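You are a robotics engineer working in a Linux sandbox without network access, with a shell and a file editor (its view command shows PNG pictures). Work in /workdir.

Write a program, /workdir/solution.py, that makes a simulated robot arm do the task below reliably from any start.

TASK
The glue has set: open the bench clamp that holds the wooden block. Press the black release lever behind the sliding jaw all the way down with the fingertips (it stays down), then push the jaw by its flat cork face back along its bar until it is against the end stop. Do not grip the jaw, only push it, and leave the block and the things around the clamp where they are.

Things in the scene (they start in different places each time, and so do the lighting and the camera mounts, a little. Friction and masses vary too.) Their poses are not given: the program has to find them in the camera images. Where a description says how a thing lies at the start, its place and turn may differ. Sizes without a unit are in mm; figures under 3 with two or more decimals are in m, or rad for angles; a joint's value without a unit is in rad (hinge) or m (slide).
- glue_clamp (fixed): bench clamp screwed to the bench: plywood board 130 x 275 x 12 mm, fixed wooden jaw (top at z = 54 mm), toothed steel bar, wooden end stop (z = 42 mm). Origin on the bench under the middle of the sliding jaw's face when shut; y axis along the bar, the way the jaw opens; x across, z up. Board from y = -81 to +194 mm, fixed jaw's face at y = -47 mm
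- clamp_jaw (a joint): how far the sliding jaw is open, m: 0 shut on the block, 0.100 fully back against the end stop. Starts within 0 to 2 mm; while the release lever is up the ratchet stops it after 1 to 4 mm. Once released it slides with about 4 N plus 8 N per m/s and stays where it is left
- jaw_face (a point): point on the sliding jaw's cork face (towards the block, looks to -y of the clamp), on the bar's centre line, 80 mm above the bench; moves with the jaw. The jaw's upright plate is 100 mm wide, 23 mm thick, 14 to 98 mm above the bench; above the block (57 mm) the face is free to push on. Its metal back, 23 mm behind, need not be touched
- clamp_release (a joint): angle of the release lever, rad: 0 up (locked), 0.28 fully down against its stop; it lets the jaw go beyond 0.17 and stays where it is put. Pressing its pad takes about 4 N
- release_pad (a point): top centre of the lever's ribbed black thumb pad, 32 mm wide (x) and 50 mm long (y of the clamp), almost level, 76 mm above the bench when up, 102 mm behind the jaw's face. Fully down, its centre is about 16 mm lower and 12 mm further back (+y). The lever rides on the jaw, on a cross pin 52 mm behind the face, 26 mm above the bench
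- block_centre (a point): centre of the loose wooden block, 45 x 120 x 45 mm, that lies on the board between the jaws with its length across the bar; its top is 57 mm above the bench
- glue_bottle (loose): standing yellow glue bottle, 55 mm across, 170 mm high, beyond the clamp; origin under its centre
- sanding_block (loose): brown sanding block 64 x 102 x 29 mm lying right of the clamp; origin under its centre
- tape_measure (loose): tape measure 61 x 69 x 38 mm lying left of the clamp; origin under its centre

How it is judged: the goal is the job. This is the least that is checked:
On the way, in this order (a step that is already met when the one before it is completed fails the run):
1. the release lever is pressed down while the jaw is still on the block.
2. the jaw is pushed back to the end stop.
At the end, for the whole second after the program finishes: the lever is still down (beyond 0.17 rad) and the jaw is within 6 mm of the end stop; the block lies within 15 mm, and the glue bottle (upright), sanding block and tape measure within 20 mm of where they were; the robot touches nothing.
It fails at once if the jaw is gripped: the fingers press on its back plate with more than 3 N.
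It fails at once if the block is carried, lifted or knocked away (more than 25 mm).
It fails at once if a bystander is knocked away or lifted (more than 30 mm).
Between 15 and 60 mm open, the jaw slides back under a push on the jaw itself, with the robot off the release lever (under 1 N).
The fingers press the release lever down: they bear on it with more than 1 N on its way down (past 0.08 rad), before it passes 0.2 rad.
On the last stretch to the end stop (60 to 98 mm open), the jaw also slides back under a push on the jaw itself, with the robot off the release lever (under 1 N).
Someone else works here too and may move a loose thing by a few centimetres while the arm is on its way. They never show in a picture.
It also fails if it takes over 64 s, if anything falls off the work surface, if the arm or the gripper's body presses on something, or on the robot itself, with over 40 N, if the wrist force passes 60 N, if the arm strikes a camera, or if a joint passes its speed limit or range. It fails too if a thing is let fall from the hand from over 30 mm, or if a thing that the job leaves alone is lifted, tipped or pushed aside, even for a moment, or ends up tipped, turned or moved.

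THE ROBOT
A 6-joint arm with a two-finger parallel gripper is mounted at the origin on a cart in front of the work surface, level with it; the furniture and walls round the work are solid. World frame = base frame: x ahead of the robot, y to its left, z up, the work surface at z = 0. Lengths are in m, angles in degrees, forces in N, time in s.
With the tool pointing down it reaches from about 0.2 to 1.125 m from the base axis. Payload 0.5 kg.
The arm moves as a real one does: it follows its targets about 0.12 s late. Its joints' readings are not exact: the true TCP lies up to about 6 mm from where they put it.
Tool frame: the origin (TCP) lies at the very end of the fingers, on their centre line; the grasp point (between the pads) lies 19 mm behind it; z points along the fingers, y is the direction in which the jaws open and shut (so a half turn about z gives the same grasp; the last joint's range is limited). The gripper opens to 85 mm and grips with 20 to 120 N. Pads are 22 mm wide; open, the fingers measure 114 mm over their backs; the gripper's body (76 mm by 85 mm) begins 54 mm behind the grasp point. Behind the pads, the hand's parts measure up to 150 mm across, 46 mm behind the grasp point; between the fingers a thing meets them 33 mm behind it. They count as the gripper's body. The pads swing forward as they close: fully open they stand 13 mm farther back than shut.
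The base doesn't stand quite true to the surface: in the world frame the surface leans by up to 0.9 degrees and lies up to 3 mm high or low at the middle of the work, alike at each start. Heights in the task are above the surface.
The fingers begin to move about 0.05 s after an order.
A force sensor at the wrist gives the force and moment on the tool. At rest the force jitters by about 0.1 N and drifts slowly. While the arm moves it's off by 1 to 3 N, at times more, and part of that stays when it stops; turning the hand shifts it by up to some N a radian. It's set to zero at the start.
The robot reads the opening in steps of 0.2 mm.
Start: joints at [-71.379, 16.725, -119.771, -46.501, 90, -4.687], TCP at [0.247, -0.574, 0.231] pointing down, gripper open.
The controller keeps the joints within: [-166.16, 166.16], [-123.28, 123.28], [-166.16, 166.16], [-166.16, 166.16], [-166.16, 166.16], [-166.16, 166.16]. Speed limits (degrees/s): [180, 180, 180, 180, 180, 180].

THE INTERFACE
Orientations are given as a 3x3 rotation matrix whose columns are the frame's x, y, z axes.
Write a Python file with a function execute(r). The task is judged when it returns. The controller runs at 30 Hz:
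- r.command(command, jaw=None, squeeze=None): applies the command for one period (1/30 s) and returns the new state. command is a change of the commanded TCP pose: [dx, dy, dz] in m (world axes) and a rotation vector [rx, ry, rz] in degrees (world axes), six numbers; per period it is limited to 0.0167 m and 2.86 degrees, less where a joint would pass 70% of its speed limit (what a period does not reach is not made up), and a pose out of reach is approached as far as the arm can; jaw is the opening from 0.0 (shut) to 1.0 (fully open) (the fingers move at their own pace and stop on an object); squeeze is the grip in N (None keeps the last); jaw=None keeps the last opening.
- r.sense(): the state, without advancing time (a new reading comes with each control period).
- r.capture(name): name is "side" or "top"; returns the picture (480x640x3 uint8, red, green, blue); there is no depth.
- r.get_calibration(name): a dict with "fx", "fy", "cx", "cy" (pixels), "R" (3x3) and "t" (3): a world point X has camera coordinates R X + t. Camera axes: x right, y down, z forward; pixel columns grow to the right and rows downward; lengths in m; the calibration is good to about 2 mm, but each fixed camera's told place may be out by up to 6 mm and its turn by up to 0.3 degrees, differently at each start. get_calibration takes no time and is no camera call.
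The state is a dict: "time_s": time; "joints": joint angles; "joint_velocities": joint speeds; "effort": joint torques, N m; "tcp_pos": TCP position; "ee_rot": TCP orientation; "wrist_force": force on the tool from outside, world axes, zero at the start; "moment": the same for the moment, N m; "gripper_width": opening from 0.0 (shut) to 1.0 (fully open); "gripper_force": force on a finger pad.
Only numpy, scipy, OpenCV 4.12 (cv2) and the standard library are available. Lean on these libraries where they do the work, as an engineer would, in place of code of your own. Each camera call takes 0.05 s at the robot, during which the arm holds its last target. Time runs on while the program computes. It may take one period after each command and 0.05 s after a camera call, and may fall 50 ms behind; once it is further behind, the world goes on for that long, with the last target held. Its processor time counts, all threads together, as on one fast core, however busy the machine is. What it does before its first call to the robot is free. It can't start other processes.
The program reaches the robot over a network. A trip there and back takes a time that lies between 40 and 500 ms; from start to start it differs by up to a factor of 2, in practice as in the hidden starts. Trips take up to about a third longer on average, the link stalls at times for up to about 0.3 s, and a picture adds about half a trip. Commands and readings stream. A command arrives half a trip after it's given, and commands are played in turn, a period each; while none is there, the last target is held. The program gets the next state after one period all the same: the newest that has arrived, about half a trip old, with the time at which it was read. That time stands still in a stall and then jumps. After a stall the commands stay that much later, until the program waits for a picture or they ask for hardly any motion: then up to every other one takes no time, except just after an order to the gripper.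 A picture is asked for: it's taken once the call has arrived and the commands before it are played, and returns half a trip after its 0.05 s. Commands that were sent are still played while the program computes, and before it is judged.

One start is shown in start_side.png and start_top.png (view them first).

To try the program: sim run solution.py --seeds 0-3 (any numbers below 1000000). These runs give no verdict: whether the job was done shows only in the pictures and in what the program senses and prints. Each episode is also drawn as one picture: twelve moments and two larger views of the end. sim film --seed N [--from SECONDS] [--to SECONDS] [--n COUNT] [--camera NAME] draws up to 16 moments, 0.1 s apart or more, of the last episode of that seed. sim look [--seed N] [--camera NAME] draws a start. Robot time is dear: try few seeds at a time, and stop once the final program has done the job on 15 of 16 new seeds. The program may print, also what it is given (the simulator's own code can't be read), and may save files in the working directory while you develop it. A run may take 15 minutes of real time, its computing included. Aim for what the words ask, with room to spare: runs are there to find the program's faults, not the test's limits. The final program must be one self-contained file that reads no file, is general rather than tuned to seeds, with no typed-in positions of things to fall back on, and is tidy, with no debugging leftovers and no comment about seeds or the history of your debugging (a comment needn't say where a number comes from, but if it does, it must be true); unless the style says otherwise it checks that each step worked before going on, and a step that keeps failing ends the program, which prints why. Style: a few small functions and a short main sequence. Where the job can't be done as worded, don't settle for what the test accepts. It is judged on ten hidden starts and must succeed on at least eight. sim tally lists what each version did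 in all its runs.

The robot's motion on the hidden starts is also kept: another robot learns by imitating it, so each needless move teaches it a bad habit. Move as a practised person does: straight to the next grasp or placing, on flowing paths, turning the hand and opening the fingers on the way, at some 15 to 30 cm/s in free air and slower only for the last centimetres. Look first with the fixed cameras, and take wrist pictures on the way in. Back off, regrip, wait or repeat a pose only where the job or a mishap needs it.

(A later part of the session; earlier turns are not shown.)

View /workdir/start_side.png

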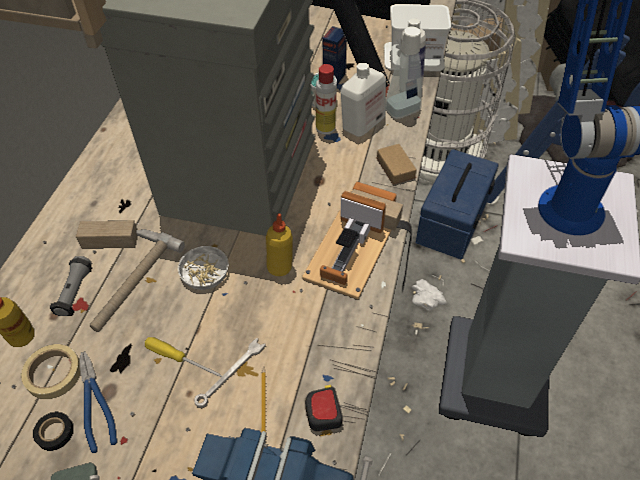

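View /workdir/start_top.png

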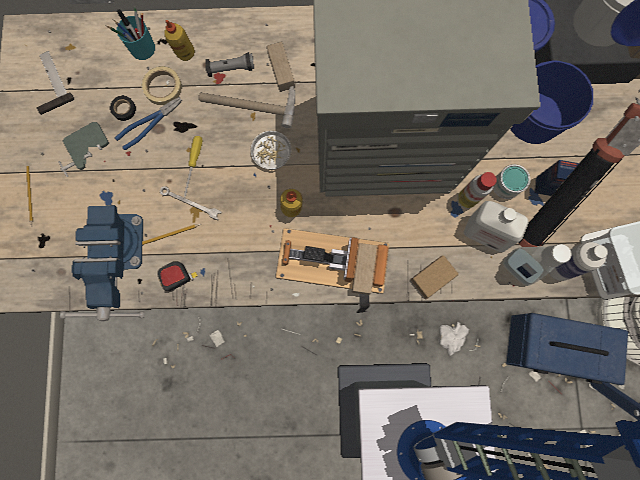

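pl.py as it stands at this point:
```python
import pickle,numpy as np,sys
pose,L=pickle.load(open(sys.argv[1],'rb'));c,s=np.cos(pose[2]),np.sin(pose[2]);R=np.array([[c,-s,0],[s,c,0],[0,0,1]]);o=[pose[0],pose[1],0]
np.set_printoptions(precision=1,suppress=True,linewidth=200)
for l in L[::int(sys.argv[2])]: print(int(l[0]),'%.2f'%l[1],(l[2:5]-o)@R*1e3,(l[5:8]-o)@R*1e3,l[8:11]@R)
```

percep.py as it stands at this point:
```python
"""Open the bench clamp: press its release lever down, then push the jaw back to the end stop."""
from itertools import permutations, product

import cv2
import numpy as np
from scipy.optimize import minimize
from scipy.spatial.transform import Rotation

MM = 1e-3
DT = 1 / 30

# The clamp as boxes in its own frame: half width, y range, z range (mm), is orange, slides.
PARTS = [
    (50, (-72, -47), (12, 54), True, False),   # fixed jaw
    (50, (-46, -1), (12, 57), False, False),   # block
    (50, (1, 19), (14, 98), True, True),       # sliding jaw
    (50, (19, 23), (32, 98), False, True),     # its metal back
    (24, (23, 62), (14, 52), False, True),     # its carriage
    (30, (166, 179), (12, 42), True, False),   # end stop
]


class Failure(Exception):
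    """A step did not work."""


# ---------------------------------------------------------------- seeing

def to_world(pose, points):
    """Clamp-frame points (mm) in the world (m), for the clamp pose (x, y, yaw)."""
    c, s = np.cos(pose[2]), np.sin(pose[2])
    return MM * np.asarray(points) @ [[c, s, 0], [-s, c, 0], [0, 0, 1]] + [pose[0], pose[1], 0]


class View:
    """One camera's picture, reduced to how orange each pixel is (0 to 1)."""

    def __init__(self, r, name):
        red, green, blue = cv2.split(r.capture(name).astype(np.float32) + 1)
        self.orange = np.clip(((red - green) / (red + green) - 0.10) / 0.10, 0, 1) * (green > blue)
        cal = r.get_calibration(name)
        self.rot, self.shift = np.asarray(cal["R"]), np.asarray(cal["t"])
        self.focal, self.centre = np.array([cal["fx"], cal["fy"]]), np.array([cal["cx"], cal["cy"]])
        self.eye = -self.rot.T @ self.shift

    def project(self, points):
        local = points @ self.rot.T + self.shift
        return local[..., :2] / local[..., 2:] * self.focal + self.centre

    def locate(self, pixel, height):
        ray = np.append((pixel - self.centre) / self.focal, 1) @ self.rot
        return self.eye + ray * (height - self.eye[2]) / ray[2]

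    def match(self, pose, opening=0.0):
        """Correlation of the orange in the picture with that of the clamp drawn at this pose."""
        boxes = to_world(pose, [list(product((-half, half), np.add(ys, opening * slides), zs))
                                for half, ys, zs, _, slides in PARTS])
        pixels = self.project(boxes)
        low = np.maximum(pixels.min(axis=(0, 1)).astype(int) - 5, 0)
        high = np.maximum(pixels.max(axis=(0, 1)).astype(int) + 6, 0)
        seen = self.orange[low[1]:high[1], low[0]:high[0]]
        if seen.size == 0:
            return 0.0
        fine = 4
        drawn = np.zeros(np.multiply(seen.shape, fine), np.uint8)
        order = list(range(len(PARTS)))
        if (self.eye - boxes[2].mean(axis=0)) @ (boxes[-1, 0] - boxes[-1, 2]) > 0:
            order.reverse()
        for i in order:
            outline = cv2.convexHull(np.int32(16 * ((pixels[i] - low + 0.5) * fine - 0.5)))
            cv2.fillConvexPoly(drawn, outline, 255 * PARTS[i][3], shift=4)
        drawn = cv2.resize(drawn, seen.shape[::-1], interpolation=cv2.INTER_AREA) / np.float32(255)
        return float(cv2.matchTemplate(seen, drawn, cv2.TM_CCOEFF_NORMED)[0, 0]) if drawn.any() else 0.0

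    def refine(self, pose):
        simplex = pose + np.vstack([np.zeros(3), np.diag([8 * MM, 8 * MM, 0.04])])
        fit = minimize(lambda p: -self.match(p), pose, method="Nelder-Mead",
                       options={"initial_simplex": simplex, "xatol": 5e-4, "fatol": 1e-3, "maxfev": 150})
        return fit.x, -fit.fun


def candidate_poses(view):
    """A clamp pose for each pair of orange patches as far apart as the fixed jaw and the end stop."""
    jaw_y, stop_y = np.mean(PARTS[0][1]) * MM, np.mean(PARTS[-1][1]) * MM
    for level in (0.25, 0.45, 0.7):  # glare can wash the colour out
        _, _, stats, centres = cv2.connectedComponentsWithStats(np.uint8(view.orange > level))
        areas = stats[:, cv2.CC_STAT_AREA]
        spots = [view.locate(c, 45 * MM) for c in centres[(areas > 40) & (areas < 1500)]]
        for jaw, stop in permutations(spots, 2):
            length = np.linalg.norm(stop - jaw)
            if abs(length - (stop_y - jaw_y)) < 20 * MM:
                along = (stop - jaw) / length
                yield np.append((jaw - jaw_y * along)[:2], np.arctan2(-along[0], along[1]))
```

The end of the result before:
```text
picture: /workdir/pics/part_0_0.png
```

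```bash
cd /workdir; cat > solution.py <<'E'
"""Open the bench clamp: press its release lever down, then push the jaw back to the end stop.

The clamp is found by fitting a box model to its orange wooden parts in both fixed cameras.
The shut fingertips do both strokes, and each stroke ends when the wrist feels the hard stop.
Lengths in the clamp's frame are in mm, lengths in the world in m.
"""
from itertools import permutations, product

import cv2
import numpy as np
from scipy.interpolate import BSpline
from scipy.optimize import minimize
from scipy.spatial.transform import Rotation

MM = 1e-3
DT = 1 / 30
ATTEMPTS = 3

# The shut clamp, in order along its bar: half width, y range, z range, is orange, slides.
PARTS = [
    (50, (-72, -47), (12, 54), True, False),   # fixed jaw
    (50, (-46, -1), (12, 57), False, False),   # block
    (50, (1, 19), (14, 98), True, True),       # sliding jaw
    (50, (19, 23), (32, 98), False, True),     # its metal back
    (24, (23, 62), (14, 52), False, True),     # its carriage
    (30, (166, 179), (12, 42), True, False),   # end stop
]
JAW_TRAVEL = 100
MIN_MATCH = 0.6

# Where the fingertips go, in the clamp's frame.
PRESS_FROM, PRESS_TO = (92, 90), (110, 60)     # (y, z): slanted, because the pad swings back as it sinks
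PUSH_HEIGHT = 77                               # midway between the block's top and the jaw's
CLEAR_HEIGHT = 130                             # well over the jaw
FINGER_HALF_WIDTH = 11
PUSH_RUN_UP = 18                               # gap between fingers and jaw where the push begins

FREE_SPEED, PRESS_SPEED, PUSH_SPEED = 0.28, 0.05, 0.07   # m/s
ACCELERATION = 0.6                             # m/s^2
STOP_FORCE = 10                                # N, well over what moves the lever or the jaw


class Failure(Exception):
    """A step did not work."""


def to_world(pose, points):
    """Clamp-frame points in the world, for the clamp pose (x, y, yaw)."""
    c, s = np.cos(pose[2]), np.sin(pose[2])
    return MM * np.asarray(points) @ [[c, s, 0], [-s, c, 0], [0, 0, 1]] + [pose[0], pose[1], 0]


def on_bar(pose, y, z):
    """The world point at height z over the place y on the bar's centre line."""
    return to_world(pose, [0, y, z])


class View:
    """One camera's picture, reduced to how orange each pixel is (0 to 1)."""

    def __init__(self, r, name):
        red, green, blue = cv2.split(r.capture(name).astype(np.float32) + 1)
        self.orange = np.clip(((red - green) / (red + green) - 0.1) / 0.1, 0, 1) * (green > blue)
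        cal = r.get_calibration(name)
        self.rot, self.shift = np.asarray(cal["R"]), np.asarray(cal["t"])
        self.focal, self.centre = np.array([cal["fx"], cal["fy"]]), np.array([cal["cx"], cal["cy"]])
        self.eye = -self.rot.T @ self.shift

    def project(self, points):
        local = points @ self.rot.T + self.shift
        return local[..., :2] / local[..., 2:] * self.focal + self.centre

    def locate(self, pixel, height):
        ray = np.append((pixel - self.centre) / self.focal, 1) @ self.rot
        return self.eye + ray * (height - self.eye[2]) / ray[2]

    def match(self, pose, opening=0):
        """Correlation of the picture with the clamp drawn at this pose and jaw opening."""
        pixels = self.project(to_world(pose, [list(product((-half, half), np.add(ys, opening * slides), zs))
                                              for half, ys, zs, _, slides in PARTS]))
        low = np.maximum(pixels.min(axis=(0, 1)).astype(int) - 5, 0)
        high = np.maximum(pixels.max(axis=(0, 1)).astype(int) + 6, 0)
        seen = self.orange[low[1]:high[1], low[0]:high[0]]
        if seen.size == 0:
            return 0.0
        fine = 4
        drawn = np.zeros(np.multiply(seen.shape, fine), np.uint8)
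        from_behind = (self.eye - on_bar(pose, opening, 0)) @ (on_bar(pose, 1, 0) - on_bar(pose, 0, 0)) > 0
        for corners, (*_, is_orange, _) in list(zip(pixels, PARTS))[::1 if from_behind else -1]:
            outline = cv2.convexHull(np.int32(16 * ((corners - low + 0.5) * fine - 0.5)))
            cv2.fillConvexPoly(drawn, outline, 255 * is_orange, shift=4)
        drawn = np.float32(cv2.resize(drawn, seen.shape[::-1], interpolation=cv2.INTER_AREA))
        return cv2.matchTemplate(seen, drawn, cv2.TM_CCOEFF_NORMED).item() if drawn.any() else 0.0

    def refine(self, pose):
        simplex = pose + np.vstack([np.zeros(3), np.diag([8 * MM, 8 * MM, 0.04])])
        options = {"initial_simplex": simplex, "xatol": 5e-4, "fatol": 1e-3, "maxfev": 150}
        return minimize(lambda p: -self.match(p), pose, method="Nelder-Mead", options=options).x


def candidate_poses(view):
    """A clamp pose for each pair of orange patches as far apart as the fixed jaw and the end stop."""
    jaw_y, stop_y = np.mean(PARTS[0][1]) * MM, np.mean(PARTS[-1][1]) * MM
    for level in (0.25, 0.45, 0.7):  # glare can wash the colour out
        _, _, stats, centres = cv2.connectedComponentsWithStats(np.uint8(view.orange > level))
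        areas = stats[:, cv2.CC_STAT_AREA]
        spots = [view.locate(c, 45 * MM) for c in centres[(areas > 40) & (areas < 1500)]]
        for jaw, stop in permutations(spots, 2):
            length = np.linalg.norm(stop - jaw)
            if abs(length - (stop_y - jaw_y)) < 20 * MM:
                along = (stop - jaw) / length
                yield np.append((jaw - jaw_y * along)[:2], np.arctan2(-along[0], along[1]))


def find_clamp(r):
    """The clamp's pose according to the top camera and according to the side camera."""
    for _ in range(ATTEMPTS):
        top, side = View(r, "top"), View(r, "side")
        for finder in (top, side):
            guess = max(candidate_poses(finder), key=finder.match, default=None)
            if guess is not None:
                top_pose, side_pose = top.refine(guess), side.refine(guess)
                if min(top.match(top_pose), side.match(side_pose)) > MIN_MATCH:
                    return top_pose, side_pose
    raise Failure("the clamp is not to be found in both pictures")


def measure_opening(r, side_pose):
    """How far the side camera sees the jaw open."""
    side = View(r, "side")
    return max(range(JAW_TRAVEL + 6), key=lambda opening: side.match(side_pose, opening))


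class Arm:
    """Moves the shut fingertips and keeps track of the commanded position."""

    def __init__(self, r):
        self.r = r
        self.state = r.sense()
        self.target = np.array(self.state["tcp_pos"])
        self.stroke_direction = np.zeros(3)

    def step(self, target, turn=(0, 0, 0)):
        self.state = self.r.command(np.r_[target - self.target, turn], jaw=0.0)
        self.target = target

    def turn_to_bar(self, pose):
        """The smallest turn in the last joint's range that points the hand down, its flat side to the jaw."""
        pad, here = on_bar(pose, *PRESS_TO), self.target
        swing = np.degrees(np.arctan2(pad[1], pad[0]) - np.arctan2(here[1], here[0]))
        goals = Rotation.from_euler("xz", [[np.pi, pose[2] + side * np.pi / 2] for side in (1, -1)])
        turns = (goals * Rotation.from_matrix(self.state["ee_rot"]).inv()).as_rotvec(degrees=True)
        return min(turns, key=lambda t: (abs(self.state["joints"][5] + swing - t[2]) > 155, abs(t[2])))

    def glide(self, corners, end_speed=0.0, turn=np.zeros(3)):
        """Flow to the last of the corners, rounding the others and turning the hand on the way."""
        knots = np.r_[0, 0, np.linspace(0, 1, len(corners)), 1, 1]
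        path = BSpline(knots, np.vstack([self.target, *corners]), 2)(np.linspace(0, 1, 200))
        arc = np.r_[0, np.cumsum(np.linalg.norm(np.diff(path, axis=0), axis=1))]
        bend = np.linalg.norm(np.gradient(np.gradient(path, arc, axis=0), arc, axis=0), axis=1)
        cap = ACCELERATION / np.maximum(bend, ACCELERATION / FREE_SPEED ** 2)
        cap[[0, -1]] = 0, end_speed ** 2
        speed = np.sqrt(np.min(cap + 2 * ACCELERATION * np.abs(arc - arc[:, None]), axis=1))
        times = np.r_[0, np.cumsum(2 * np.diff(arc) / (speed[1:] + speed[:-1]))]
        stations = np.interp(np.linspace(0, times[-1], int(times[-1] / DT) + 2), times, arc)
        for station, advance in zip(stations[1:], np.diff(stations)):
            self.step(np.array([np.interp(station, arc, axis) for axis in path.T]), turn * advance / arc[-1])

    def stroke(self, what, stop, speed, lead, tolerance):
        """Move straight on until the hard stop expected at `stop` is felt.

        Readings arrive late, so near the stop the target is kept within `lead` of where the
        fingers were last known to be. That bounds the force however slow the link is.
        """
        start, length = self.target, np.linalg.norm(stop - self.target)
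        direction = self.stroke_direction = (stop - start) / length
        unloaded = np.array(self.state["wrist_force"])
        sent, loaded_periods = 0.0, 0
        for _ in range(int(8 / DT)):
            reached = (self.state["tcp_pos"] - start) @ direction
            loaded = (unloaded - self.state["wrist_force"]) @ direction > STOP_FORCE
            loaded_periods = loaded_periods + 1 if loaded else 0
            if loaded_periods >= 3:
                if reached < length - tolerance:
                    raise Failure(f"the {what} stuck {(length - reached) / MM:.0f} mm short of its stop")
                return
            if reached > length + tolerance:
                break
            limit = max(length - lead / 2, reached + lead)
            sent += DT * np.clip((limit - sent) / 0.15, 0, 0 if loaded else speed)
            self.step(start + sent * direction)
        raise Failure(f"the {what}'s stop was not felt")

    def withdraw(self):
        """Back off the way the last stroke came, and rise clear of the clamp."""
        back = self.target - 20 * MM * self.stroke_direction
        self.glide([back, np.append(back[:2], CLEAR_HEIGHT * MM)])


def press_lever(arm, pose):
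    entry, stop = on_bar(pose, *PRESS_FROM), on_bar(pose, *PRESS_TO)
    overhead = entry + (entry - stop) * (arm.target[2] - entry[2]) / (entry[2] - stop[2])
    arm.glide([overhead, entry], PRESS_SPEED, arm.turn_to_bar(pose))
    arm.stroke("lever", stop, PRESS_SPEED, lead=7 * MM, tolerance=15 * MM)


def push_jaw(arm, pose, opening):
    entry_y = opening - FINGER_HALF_WIDTH - PUSH_RUN_UP
    corners = [on_bar(pose, entry_y - 10, CLEAR_HEIGHT), on_bar(pose, entry_y - 10, PUSH_HEIGHT),
               on_bar(pose, entry_y, PUSH_HEIGHT)]
    rise = CLEAR_HEIGHT * MM - arm.target[2]
    if rise > 10 * MM:  # still on the lever: leave it the way the fingers came
        corners.insert(0, arm.target + arm.stroke_direction * rise / arm.stroke_direction[2])
    arm.glide(corners, PUSH_SPEED)
    stop = on_bar(pose, JAW_TRAVEL - FINGER_HALF_WIDTH, PUSH_HEIGHT)
    arm.stroke("jaw", stop, PUSH_SPEED, lead=8 * MM, tolerance=22 * MM)


def open_clamp(r):
    top_pose, side_pose = find_clamp(r)
    arm, opening = Arm(r), 0
    # The cameras' errors are independent, so their mean comes first; a retry trusts one camera alone.
    for pose in (0.6 * top_pose + 0.4 * side_pose, top_pose, side_pose):
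        try:
            if opening < 10:  # the ratchet may still hold
                press_lever(arm, pose)
            push_jaw(arm, pose, opening)
        except Failure as why:
            print(f"Mishap: {why}.")
        arm.withdraw()
        opening = measure_opening(r, side_pose)
        if opening >= JAW_TRAVEL - 4:
            return opening
    raise Failure(f"the jaw is only {opening} mm open after three tries")


def execute(r):
    try:
        print(f"Done: the jaw is seen {open_clamp(r)} mm open.")
    except Failure as why:
        print(f"Giving up: {why}.")
E
cat > mk.sh <<'E'
cat solution.py > traced.py
cat >> traced.py <<'F'

import pickle, time as _t
LOG=[];INFO={}
_step,_stroke,_exec,_press=Arm.step,Arm.stroke,execute,press_lever
def step(self,*a):
    _step(self,*a);s=self.state
    LOG.append(np.r_[INFO.get('tag',0),s['time_s'],self.target,s['tcp_pos'],s['wrist_force'],s['joints']])
def stroke(self,what,stop,*a,**k):
    INFO['tag']=1 if what=='lever' else 3;t=self.state['time_s']
    try:_stroke(self,what,stop,*a,**k)
    finally:
        INFO['tag']+=1
        print(what,'stop offset %.1f mm, took %.1f s, j6 %.0f'%((self.state['tcp_pos']-stop)@self.stroke_direction*1e3,self.state['time_s']-t,self.state['joints'][5]))
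def press_lever(arm,pose):
    INFO['pose']=pose;_press(arm,pose)
Arm.step,Arm.stroke=step,stroke
def execute(r):
    _exec(r)
    pickle.dump((INFO['pose'],np.array(LOG)),open('data/l%d.pkl'%_t.time_ns(),'wb'))
F
E
sh mk.sh; sim run traced.py --seeds 0-2; python3 pl.py $(ls data/l*|sed -n 2p) 3 | tail -n +36
```

```text
seed 0: ran (14.07 s, 0.16 s of it while the program computed)
  peaks (forces smoothed over 0.04 s; joint_speed as a share of its limit): {'wrist_N': 31.83, 'joint_speed': 0.26}
  printed:
    lever stop offset 4.4 mm, took 2.7 s, j6 119
    jaw stop offset -7.9 mm, took 2.3 s, j6 116
    Done: the jaw is seen 100 mm open.
seed 1: ran (13.37 s, 0.15 s of it while the program computed)
  peaks (forces smoothed over 0.04 s; joint_speed as a share of its limit): {'wrist_N': 32.3, 'joint_speed': 0.23}
  printed:
    lever stop offset 3.9 mm, took 2.4 s, j6 108
    jaw stop offset -8.4 mm, took 2.2 s, j6 104
    Done: the jaw is seen 101 mm open.
seed 2: ran (12.52 s, 0.19 s of it while the program computed)
  peaks (forces smoothed over 0.04 s; joint_speed as a share of its limit): {'wrist_N': 27.15, 'joint_speed': 0.24}
  printed:
    lever stop offset 4.4 mm, took 2.1 s, j6 119
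    jaw stop offset -9.7 mm, took 2.0 s, j6 116
    Done: the jaw is seen 99 mm open.
seed 0 drawn, picture: /workdir/pics/film_14_0.png
seed 1 drawn, picture: /workdir/pics/film_14_1.png
seed 2 drawn, picture: /workdir/pics/film_14_2.png
3 run
0 4.26 [ -0.9  78.6 107.1] [-16.2  10.1 153.9] [1.8 0.1 0.4]
0 4.36 [-0.1 87.6 96.6] [-11.   34.7 142.5] [-1.6 -0.5 -0.6]
0 4.46 [ 0. 92. 90.] [ -6.9  56.5 129.4] [-0.6  1.3  0.3]
1 4.56 [ 0.  94.6 85.7] [ -4.6  72.8 116.3] [ 0.8  0.7 -0.8]
1 4.66 [ 0.  97.1 81.4] [ -3.6  83.3 105.1] [-0.1  0.2  0.6]
1 4.76 [-0.  99.7 77.1] [-2.3 89.2 96.4] [0.5 0.2 0.1]
1 4.86 [ -0.  102.3  72.9] [-1.1 92.7 90.2] [ 0.5 -0.2 -0.6]
1 4.96 [ -0.  104.9  68.6] [-0.3 95.4 84.9] [-0.5 -0.4 -0.5]
1 5.06 [  0.  106.6  65.6] [ 0.  98.1 79.9] [-0.2 -0.4 -0.4]
1 5.16 [ -0.  107.5  64.2] [  0.2 100.7  75.1] [-1.  -0.9  1.2]
1 5.26 [  0.  107.9  63.6] [  0.4 103.6  71.1] [-1.4  0.8  3.5]
1 5.36 [  0.  108.1  63.2] [  0.3 105.8  67.8] [-1.8  1.4  3. ]
1 5.46 [ -0.  108.9  61.9] [  0.3 107.   66. ] [-2.3  1.3  3.9]
1 5.56 [ -0.  109.7  60.6] [  0.3 107.5  65.3] [-2.7  2.   4.4]
1 5.66 [  0.  110.2  59.6] [  0.4 107.8  64.8] [-2.7  2.1  4.5]
1 5.76 [ -0.  110.7  58.8] [  0.4 108.5  63.8] [-2.7  2.4  5.3]
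1 5.86 [  0.  111.3  57.8] [  0.4 109.3  62.5] [-3.2  2.7  5.3]
1 5.96 [ -0.  112.   56.7] [  0.4 110.   61.4] [-3.3  3.7  5.1]
1 6.06 [ -0.  112.6  55.6] [  0.4 110.6  60.6] [-3.2  3.4  5.6]
1 6.16 [  0.  113.2  54.7] [  0.4 111.2  59.6] [-2.9  3.7  5.1]
1 6.26 [  0.  113.8  53.7] [  0.4 111.8  58.5] [-2.7  3.3  5.2]
1 6.36 [  0.  114.4  52.6] [  0.4 112.3  57.3] [-3.   3.8  5.3]
1 6.46 [  0.  115.   51.6] [  0.6 112.6  56.8] [-5.1  0.1 12.6]
2 6.56 [ -0.  114.5  52.4] [  0.7 112.8  56.4] [-6.8 -2.1 17. ]
2 6.66 [  0.  112.3  56.2] [  0.9 113.   56.1] [-9.2 -4.2 22.1]
2 6.76 [ -0.  106.3  65.4] [  1.  113.3  55.9] [-9.9 -4.4 25.2]
2 6.86 [-0.  96.5 79.2] [  1.  113.4  55.9] [-10.   -4.2  25. ]
2 6.96 [ 0.  81.6 96.6] [  0.6 113.2  56.3] [-5.6 -1.  15.2]
2 7.06 [ -0.   61.1 114.3] [  0.2 109.4  60.5] [ 0.3  0.7 -0.9]
2 7.16 [ -0.   40.2 125.3] [  0.4 100.2  72.3] [1.1 0.1 0.5]
2 7.26 [  0.   19.6 129.8] [ 0.8 86.4 89. ] [ 0.  -0.3  0.6]
2 7.36 [ -0.   -3.1 129.1] [  1.5  67.7 106.9] [-0.5  0.6  1. ]
2 7.46 [ -0.  -22.  124.9] [  2.2  47.2 120.2] [ 0.7 -0.8  0.6]
2 7.56 [ -0.  -33.5 117.8] [  2.5  26.3 126.7] [1.3 0.2 1.1]
2 7.66 [ -0.  -38.5 108.3] [  1.5   3.9 126.6] [ 1.1 -0.7  0.8]
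2 7.76 [ -0.  -38.7  94.9] [  1.5 -15.7 124. ] [-1.5 -0.5 -0.9]
2 7.86 [ -0.  -36.   82.5] [  2.3 -29.  121.3] [-1.2 -1.1  0.7]
2 7.96 [  0.  -31.1  77.3] [  2.1 -36.3 113.4] [-0.7 -0.8  0.7]
3 8.06 [  0.  -24.3  77. ] [  2.2 -38.  101.3] [-0.3 -0.3  1.2]
3 8.16 [ -0.  -17.3  77. ] [  2.3 -37.9  88.6] [ 0.2 -1.3  0.1]
3 8.26 [ -0.  -10.3  77. ] [  1.5 -35.   80.8] [ 0.2 -0.2 -0.8]
3 8.36 [-0.  -3.3 77. ] [ -1.2 -29.4  77.7] [-0.5 -0.4 -0.2]
3 8.46 [-0.   3.7 77. ] [ -1.6 -21.9  77.7] [ 1.  -0.8 -0.3]
3 8.56 [ 0.  10.7 77. ] [ -1.2 -14.9  77.9] [-1.4 -5.1  0.6]
3 8.66 [ 0.  17.7 77. ] [-1.1 -7.5 77.9] [-2.3 -4.6  1.5]
3 8.76 [ 0.  24.7 77. ] [-1.1 -0.2 78. ] [-2.1 -4.6  1.4]
3 8.86 [ 0.  31.7 77. ] [-1.   6.9 78. ] [-3.  -5.2  2. ]
3 8.96 [ 0.  38.7 77. ] [-1.  13.9 78. ] [-3.2 -5.1  1.7]
3 9.06 [ 0.  45.7 77. ] [-0.9 20.9 78.1] [-2.4 -5.4  2.6]
3 9.16 [ 0.  52.7 77. ] [-0.9 27.9 78.1] [-2.3 -5.5  1.6]
3 9.26 [-0.  59.7 77. ] [-0.8 34.9 78.1] [-2.1 -4.6  1.8]
3 9.36 [-0.  66.7 77. ] [-0.8 41.9 78.1] [-2.1 -4.6  3.1]
3 9.46 [ 0.  73.7 77. ] [-0.8 48.9 78.2] [-1.7 -4.9  2.8]
3 9.56 [ 0.  79.6 77. ] [-0.7 55.9 78.2] [-1.7 -5.2  2.6]
3 9.66 [ 0.  82.4 77. ] [-0.7 62.9 78.2] [-1.5 -5.1  2.8]
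3 9.76 [ 0.  83.8 77. ] [-0.6 69.9 78.2] [-2.5 -5.3  2.2]
3 9.86 [ 0.  84.4 77. ] [-0.5 76.  78.2] [-2.1 -4.6  2.1]
3 9.96 [ 0.  85.3 77. ] [-0.4 79.3 78.1] [ -4.3 -12.9   8.1]
4 10.06 [-0. 85. 77.] [-0.4 79.3 78.1] [ -5.1 -15.   11.2]
4 10.16 [ 0.  80.2 78. ] [-0.4 79.3 78.1] [ -6.  -16.1  12.6]
4 10.26 [-0.  73.2 84.3] [-0.4 79.3 78.1] [ -6.1 -17.5  12.9]
4 10.36 [ 0.  68.  97.9] [-0.4 79.3 78.1] [ -6.  -17.4  12.9]
4 10.46 [ -0.   65.8 114.1] [-0.2 79.2 78. ] [-4.4 -8.5  5.3]
4 10.56 [  0.   65.3 124.8] [ 0.2 77.9 80.8] [-0.  -0.2 -1.5]
4 10.66 [  0.   65.3 129.6] [ 0.6 73.2 92.6] [ 0.8 -0.2 -1.8]
```

```bash
cd /workdir; sed -i 's/PRESS_FROM, PRESS_TO = (92, 90), (110, 60)/PRESS_FROM, PRESS_TO = (91, 90), (112, 57)/; s/lead=7 \* MM, tolerance=15/lead=6 * MM, tolerance=14/; s/lead=8 \* MM/lead=7 * MM/' solution.py
sh mk.sh; cat >> traced.py <<'E'
    pickle.dump((r.capture('side'),r.get_calibration('side'),r.sense()),open('data/e%d.pkl'%_t.time_ns(),'wb'))
E
sim run traced.py --seeds 6-9 | grep -v drawn
cat > t5.py <<'E'
import cv2,pickle,glob,numpy as np
o=[]
for f in sorted(glob.glob('data/e*')):
    im,c,s=pickle.load(open(f,'rb'))
    def pr(P):q=c['R']@P+c['t'];return q[:2]/q[2]*[c['fx'],c['fy']]+[c['cx'],c['cy']]
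    u=pr(s['tcp_pos']);x,y=u.astype(int)
    z=cv2.resize(im[y-70:y+110,x-50:x+50,::-1],None,fx=5,fy=5,interpolation=cv2.INTER_CUBIC);z=(255*(z/255)**.6).astype('u1')
    cv2.circle(z,tuple(((u-[x-50,y-70]+.5)*5).astype(int)),4,(0,0,255),-1);o.append(z)
cv2.imwrite('z.png',np.hstack(o))
E
python3 t5.py
```

View /workdir/z.png

```text
seed 6: ran (13.88 s, 0.17 s of it while the program computed)
  peaks (forces smoothed over 0.04 s; joint_speed as a share of its limit): {'wrist_N': 28.29, 'joint_speed': 0.23}
  printed:
    lever stop offset -0.3 mm, took 2.1 s, j6 109
    jaw stop offset -4.2 mm, took 2.6 s, j6 106
    Done: the jaw is seen 101 mm open.
seed 7: ran (14.76 s, 0.17 s of it while the program computed)
  peaks (forces smoothed over 0.04 s; joint_speed as a share of its limit): {'wrist_N': 24.95, 'joint_speed': 0.23}
  printed:
    lever stop offset 0.2 mm, took 2.3 s, j6 118
    jaw stop offset -5.3 mm, took 2.6 s, j6 116
    Done: the jaw is seen 101 mm open.
seed 8: ran (14.2 s, 0.19 s of it while the program computed)
  peaks (forces smoothed over 0.04 s; joint_speed as a share of its limit): {'wrist_N': 26.0, 'joint_speed': 0.28}
  printed:
    lever stop offset -0.7 mm, took 2.0 s, j6 136
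    jaw stop offset 2.6 mm, took 3.1 s, j6 134
    Done: the jaw is seen 101 mm open.
seed 9: ran (13.14 s, 0.16 s of it while the program computed)
  peaks (forces smoothed over 0.04 s; joint_speed as a share of its limit): {'wrist_N': 25.7, 'joint_speed': 0.24}
  printed:
    lever stop offset 0.1 mm, took 2.0 s, j6 113
    jaw stop offset -9.9 mm, took 2.1 s, j6 110
    Done: the jaw is seen 99 mm open.
4 run
```

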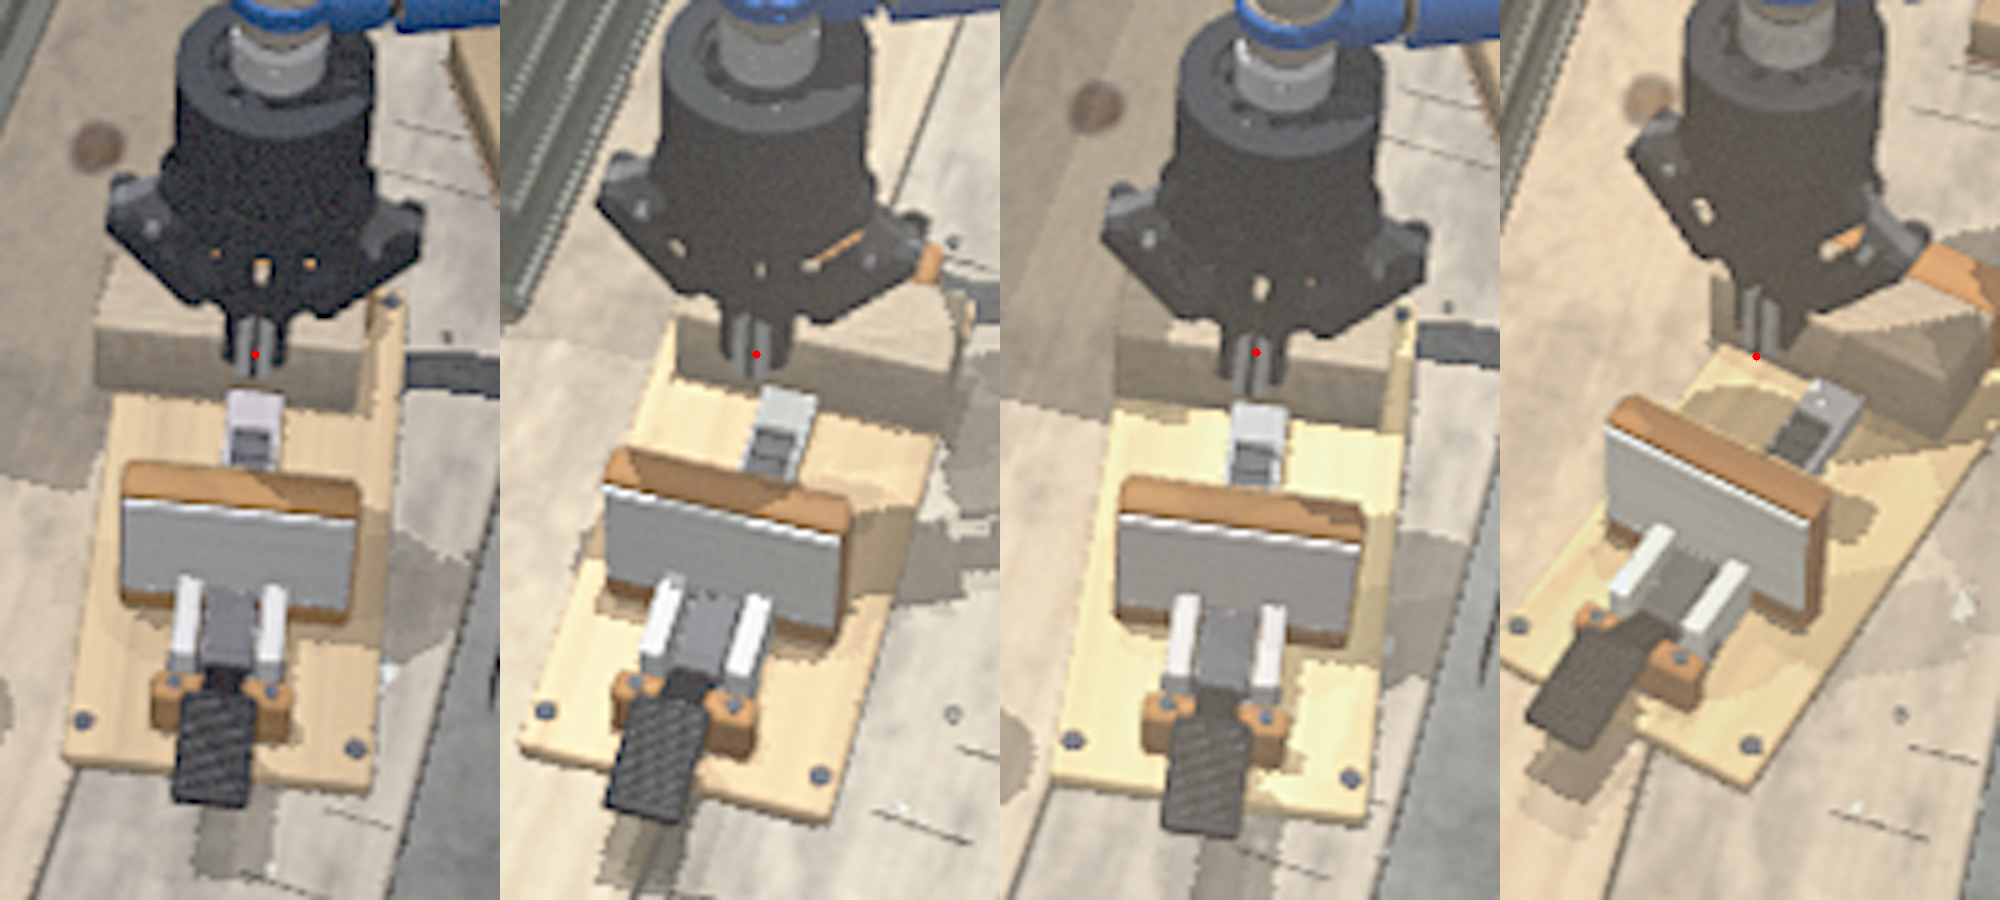

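```bash
cd /workdir; python3 - <<'E'
s=open('solution.py').read()
s=s.replace("FINGER_HALF_WIDTH = 11\n","FINGER_REACH = 16                              # how far ahead of the TCP the fingers meet the jaw\n").replace("FINGER_HALF_WIDTH","FINGER_REACH")
s=s.replace("PUSH_RUN_UP = 18","PUSH_RUN_UP = 15").replace("tolerance=22","tolerance=20")
open('solution.py','w').write(s)
E
sh mk.sh; cat >> traced.py <<'E'
_p2=press_lever
def press_lever(arm,pose):
    if 'missed' not in INFO: INFO['missed']=1; pose=pose+[-.042,0,0]
    _p2(arm,pose)
E
sim run traced.py --seeds 4; sim run solution.py --seeds 100-103
```

```text
seed 4: ran (17.79 s, 0.23 s of it while the program computed)
  peaks (forces smoothed over 0.04 s; joint_speed as a share of its limit): {'wrist_N': 25.95, 'joint_speed': 0.24}
  printed:
    lever stop offset 14.1 mm, took 3.2 s, j6 107
    Mishap: the lever's stop was not felt.
    lever stop offset 1.0 mm, took 2.0 s, j6 106
    jaw stop offset -1.0 mm, took 2.6 s, j6 103
    Done: the jaw is seen 100 mm open.
seed 4 drawn, picture: /workdir/pics/film_19_4.png
1 run
seed 100: ran (13.83 s, 0.17 s of it while the program computed)
  peaks (forces smoothed over 0.04 s; joint_speed as a share of its limit): {'wrist_N': 26.15, 'joint_speed': 0.27}
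  printed:
    Done: the jaw is seen 100 mm open.
seed 101: ran (14.45 s, 0.2 s of it while the program computed)
  peaks (forces smoothed over 0.04 s; joint_speed as a share of its limit): {'wrist_N': 26.8, 'joint_speed': 0.25}
  printed:
    Done: the jaw is seen 101 mm open.
seed 102: ran (14.0 s, 0.17 s of it while the program computed)
  peaks (forces smoothed over 0.04 s; joint_speed as a share of its limit): {'wrist_N': 27.33, 'joint_speed': 0.24}
  printed:
    Done: the jaw is seen 101 mm open.
seed 103: ran (13.31 s, 0.17 s of it while the program computed)
  peaks (forces smoothed over 0.04 s; joint_speed as a share of its limit): {'wrist_N': 23.96, 'joint_speed': 0.26}
  printed:
    Done: the jaw is seen 101 mm open.
seed 100 drawn, picture: /workdir/pics/film_23_100.png
seed 101 drawn, picture: /workdir/pics/film_23_101.png
seed 102 drawn, picture: /workdir/pics/film_23_102.png
seed 103 drawn, picture: /workdir/pics/film_23_103.png
4 run
```

View /workdir/pics/film_23_101.png

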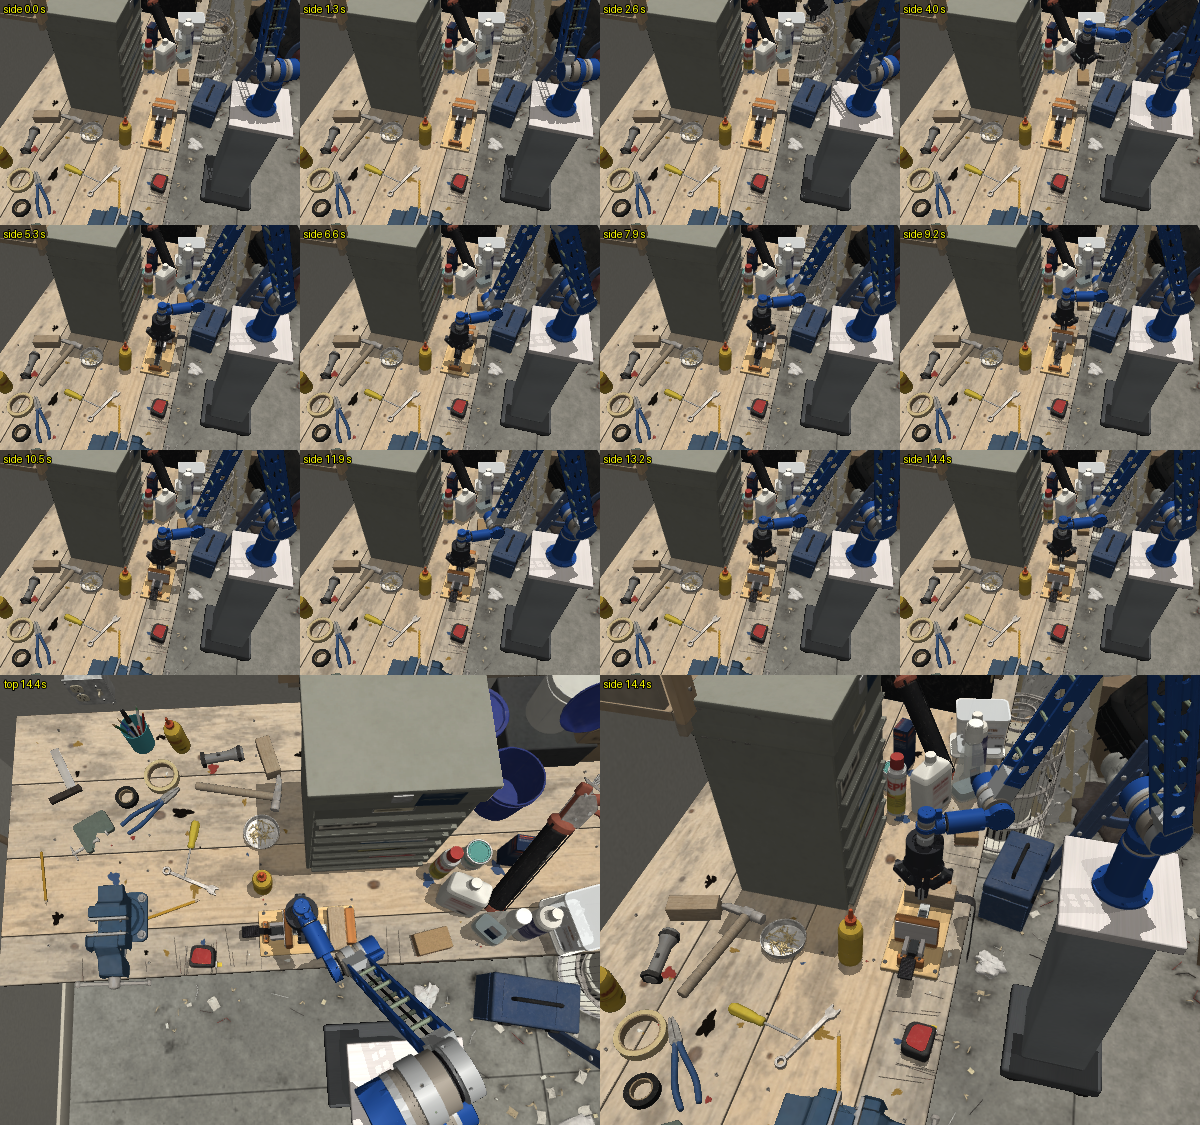

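```bash
cd /workdir; sim run solution.py --seeds 104-115 | grep -v -e drawn -e printed | sed 's/(forces.*limit)//'; sim tally solution.py | tail -8
python3 - <<'E'
import cv2,glob,numpy as np
T=[]
for s in range(100,116):
    im=cv2.imread(glob.glob('pics/film_*_%d.png'%s)[0])
    a=cv2.resize(im[0:225,0:300],(600,450),interpolation=cv2.INTER_CUBIC)[120:420,220:420];b=im[675:,600:][120:420,220:420]
    T.append(np.hstack([a,b]))
cv2.imwrite('z.png',cv2.resize(np.vstack([np.hstack(T[i:i+4]) for i in range(0,16,4)]),None,fx=1.25,fy=1.25))
E
```

View /workdir/z.png

```text
seed 104: ran (14.58 s, 0.21 s of it while the program computed)
  peaks : {'wrist_N': 25.33, 'joint_speed': 0.28}
    Done: the jaw is seen 101 mm open.
seed 105: ran (13.51 s, 0.17 s of it while the program computed)
  peaks : {'wrist_N': 26.54, 'joint_speed': 0.25}
    Done: the jaw is seen 101 mm open.
seed 106: ran (15.56 s, 0.17 s of it while the program computed)
  peaks : {'wrist_N': 25.85, 'joint_speed': 0.27}
    Done: the jaw is seen 102 mm open.
seed 107: ran (12.98 s, 0.17 s of it while the program computed)
  peaks : {'wrist_N': 25.82, 'joint_speed': 0.25}
    Done: the jaw is seen 101 mm open.
seed 108: ran (13.77 s, 0.17 s of it while the program computed)
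  peaks : {'wrist_N': 25.71, 'joint_speed': 0.23}
    Done: the jaw is seen 100 mm open.
seed 109: ran (14.92 s, 0.2 s of it while the program computed)
  peaks : {'wrist_N': 26.98, 'joint_speed': 0.24}
    Done: the jaw is seen 100 mm open.
seed 110: ran (13.4 s, 0.18 s of it while the program computed)
  peaks : {'wrist_N': 24.77, 'joint_speed': 0.25}
    Done: the jaw is seen 102 mm open.
seed 111: ran (13.78 s, 0.18 s of it while the program computed)
  peaks : {'wrist_N': 26.61, 'joint_speed': 0.27}
    Done: the jaw is seen 100 mm open.
seed 112: ran (14.66 s, 0.22 s of it while the program computed)
  peaks : {'wrist_N': 26.09, 'joint_speed': 0.29}
    Done: the jaw is seen 101 mm open.
seed 113: ran (13.42 s, 0.18 s of it while the program computed)
  peaks : {'wrist_N': 28.85, 'joint_speed': 0.21}
    Done: the jaw is seen 100 mm open.
seed 114: ran (14.39 s, 0.18 s of it while the program computed)
  peaks : {'wrist_N': 27.98, 'joint_speed': 0.24}
    Done: the jaw is seen 100 mm open.
seed 115: ran (12.98 s, 0.17 s of it while the program computed)
  peaks : {'wrist_N': 28.08, 'joint_speed': 0.23}
    Done: the jaw is seen 100 mm open.
12 run
version 1, grab.py: 1 runs, on seeds 0; peak wrist force 0 N, highest fall 0 mm, largest shift of a thing to be left alone 0 mm
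version 2, grab.py: 9 runs, on seeds 1-9; peak wrist force 0 N, highest fall 0 mm, largest shift of a thing to be left alone 1 mm
version 3, probe.py: 1 runs, on seeds 0; peak wrist force 30 N, highest fall 0 mm, largest shift of a thing to be left alone 1 mm
version 4, traced.py: 3 runs, on seeds 0-2; peak wrist force 32 N, highest fall 0 mm, largest shift of a thing to be left alone 1 mm
version 5, traced.py: 4 runs, on seeds 6-9; peak wrist force 28 N, highest fall 0 mm, largest shift of a thing to be left alone 1 mm
version 6, traced.py: 1 runs, on seeds 4; peak wrist force 26 N, highest fall 0 mm, largest shift of a thing to be left alone 1 mm
version 7, solution.py as it stands: 16 runs, on seeds 100-115; peak wrist force 29 N, highest fall 0 mm, largest shift of a thing to be left alone 1 mm
```

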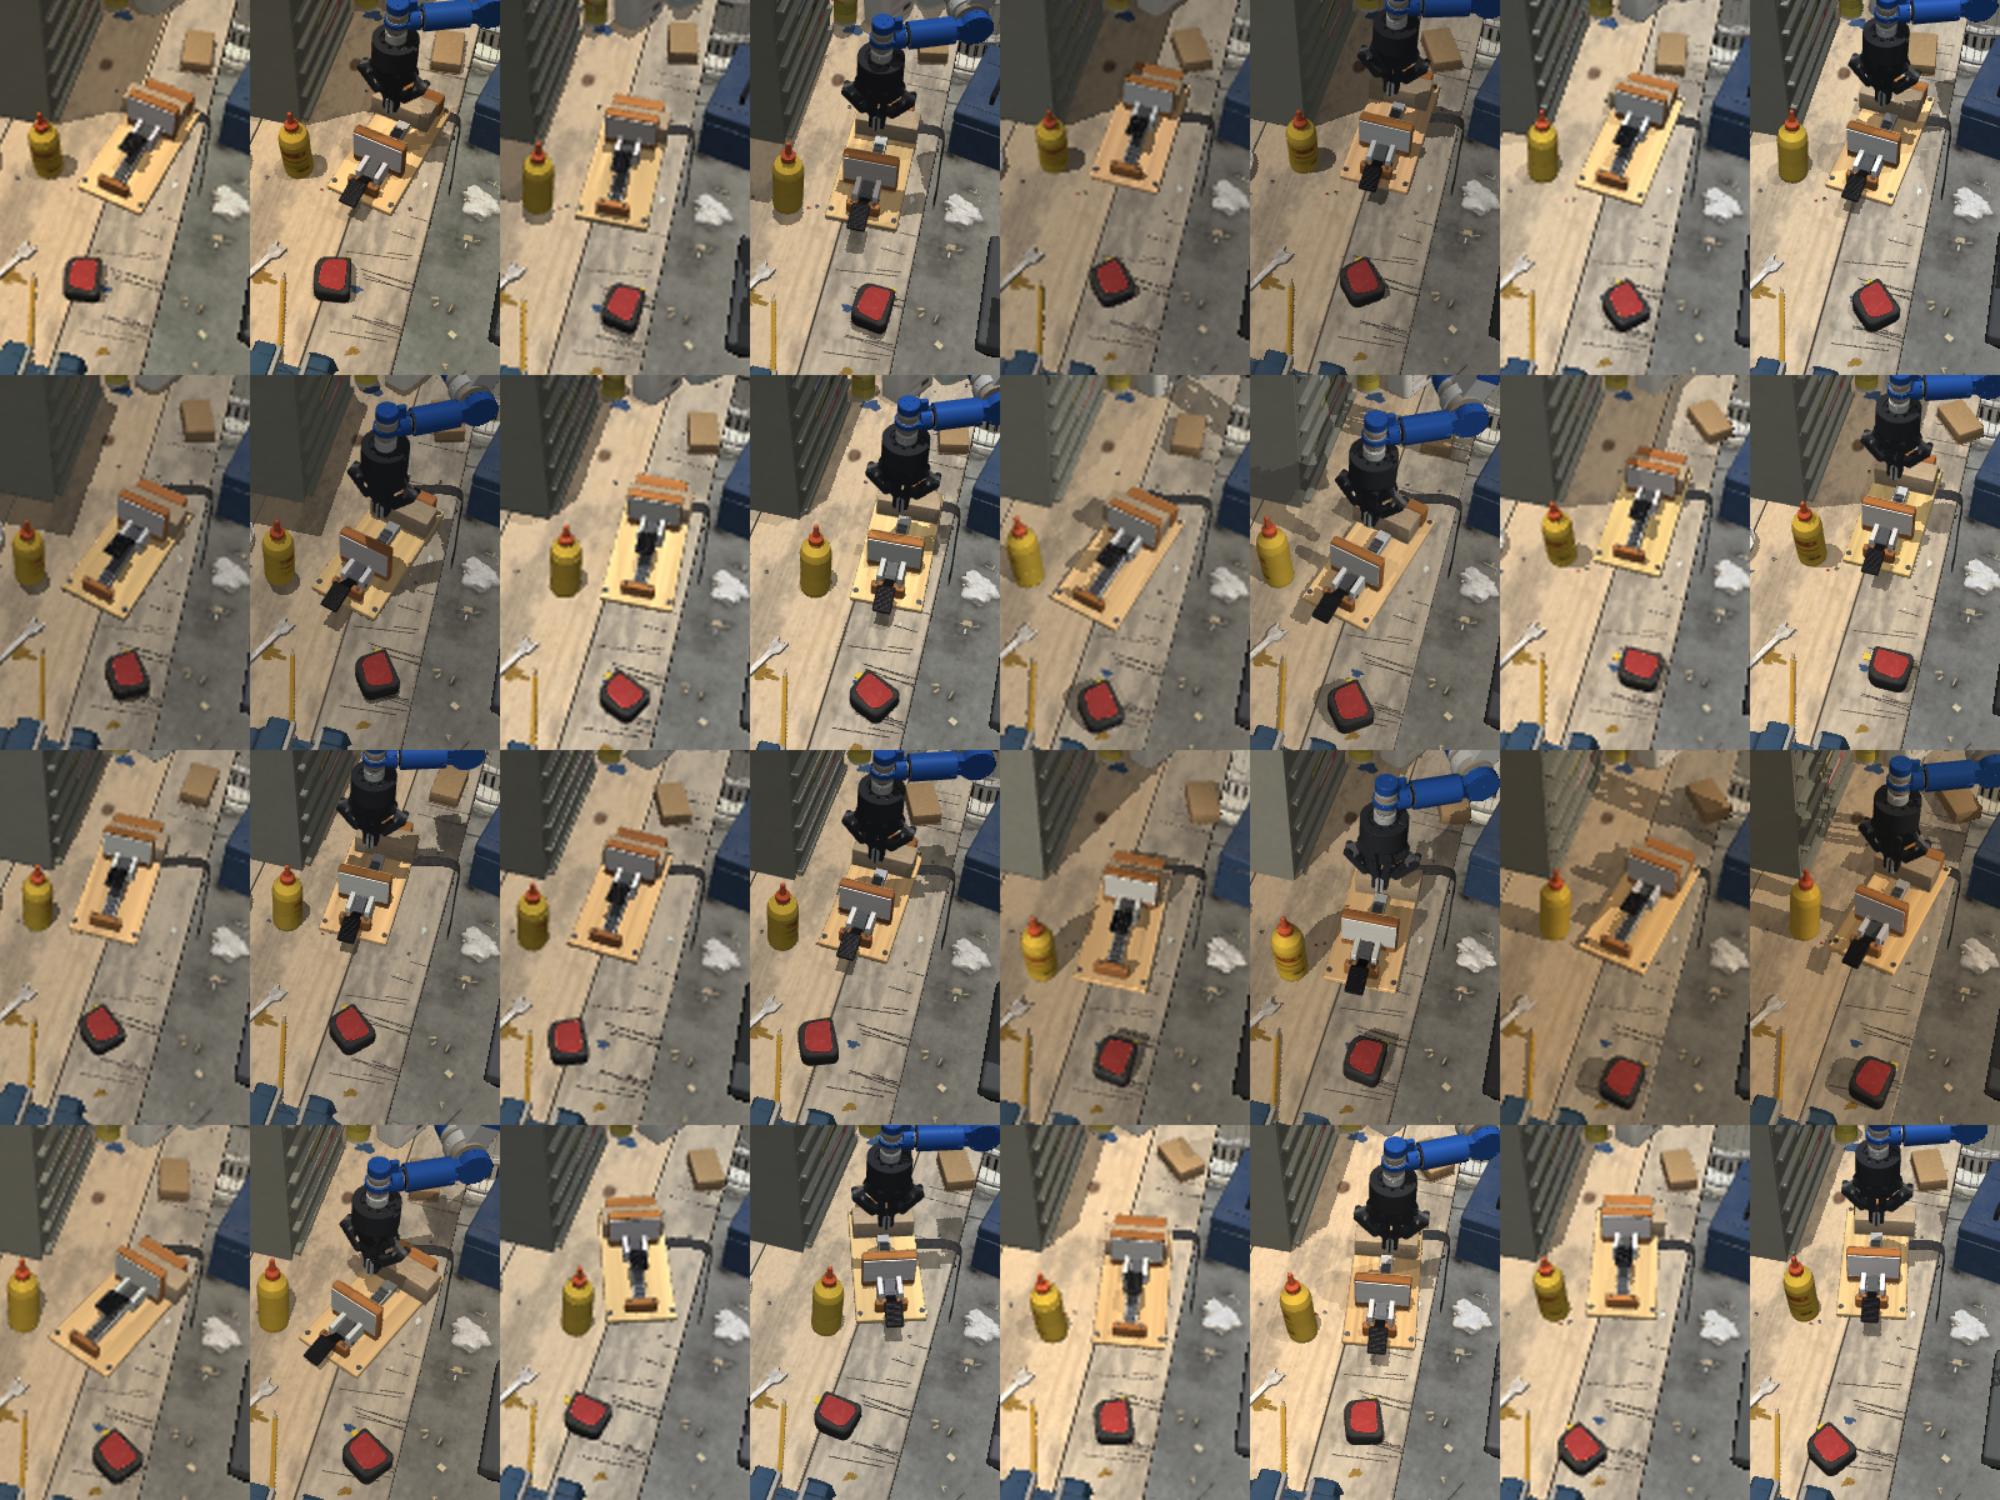

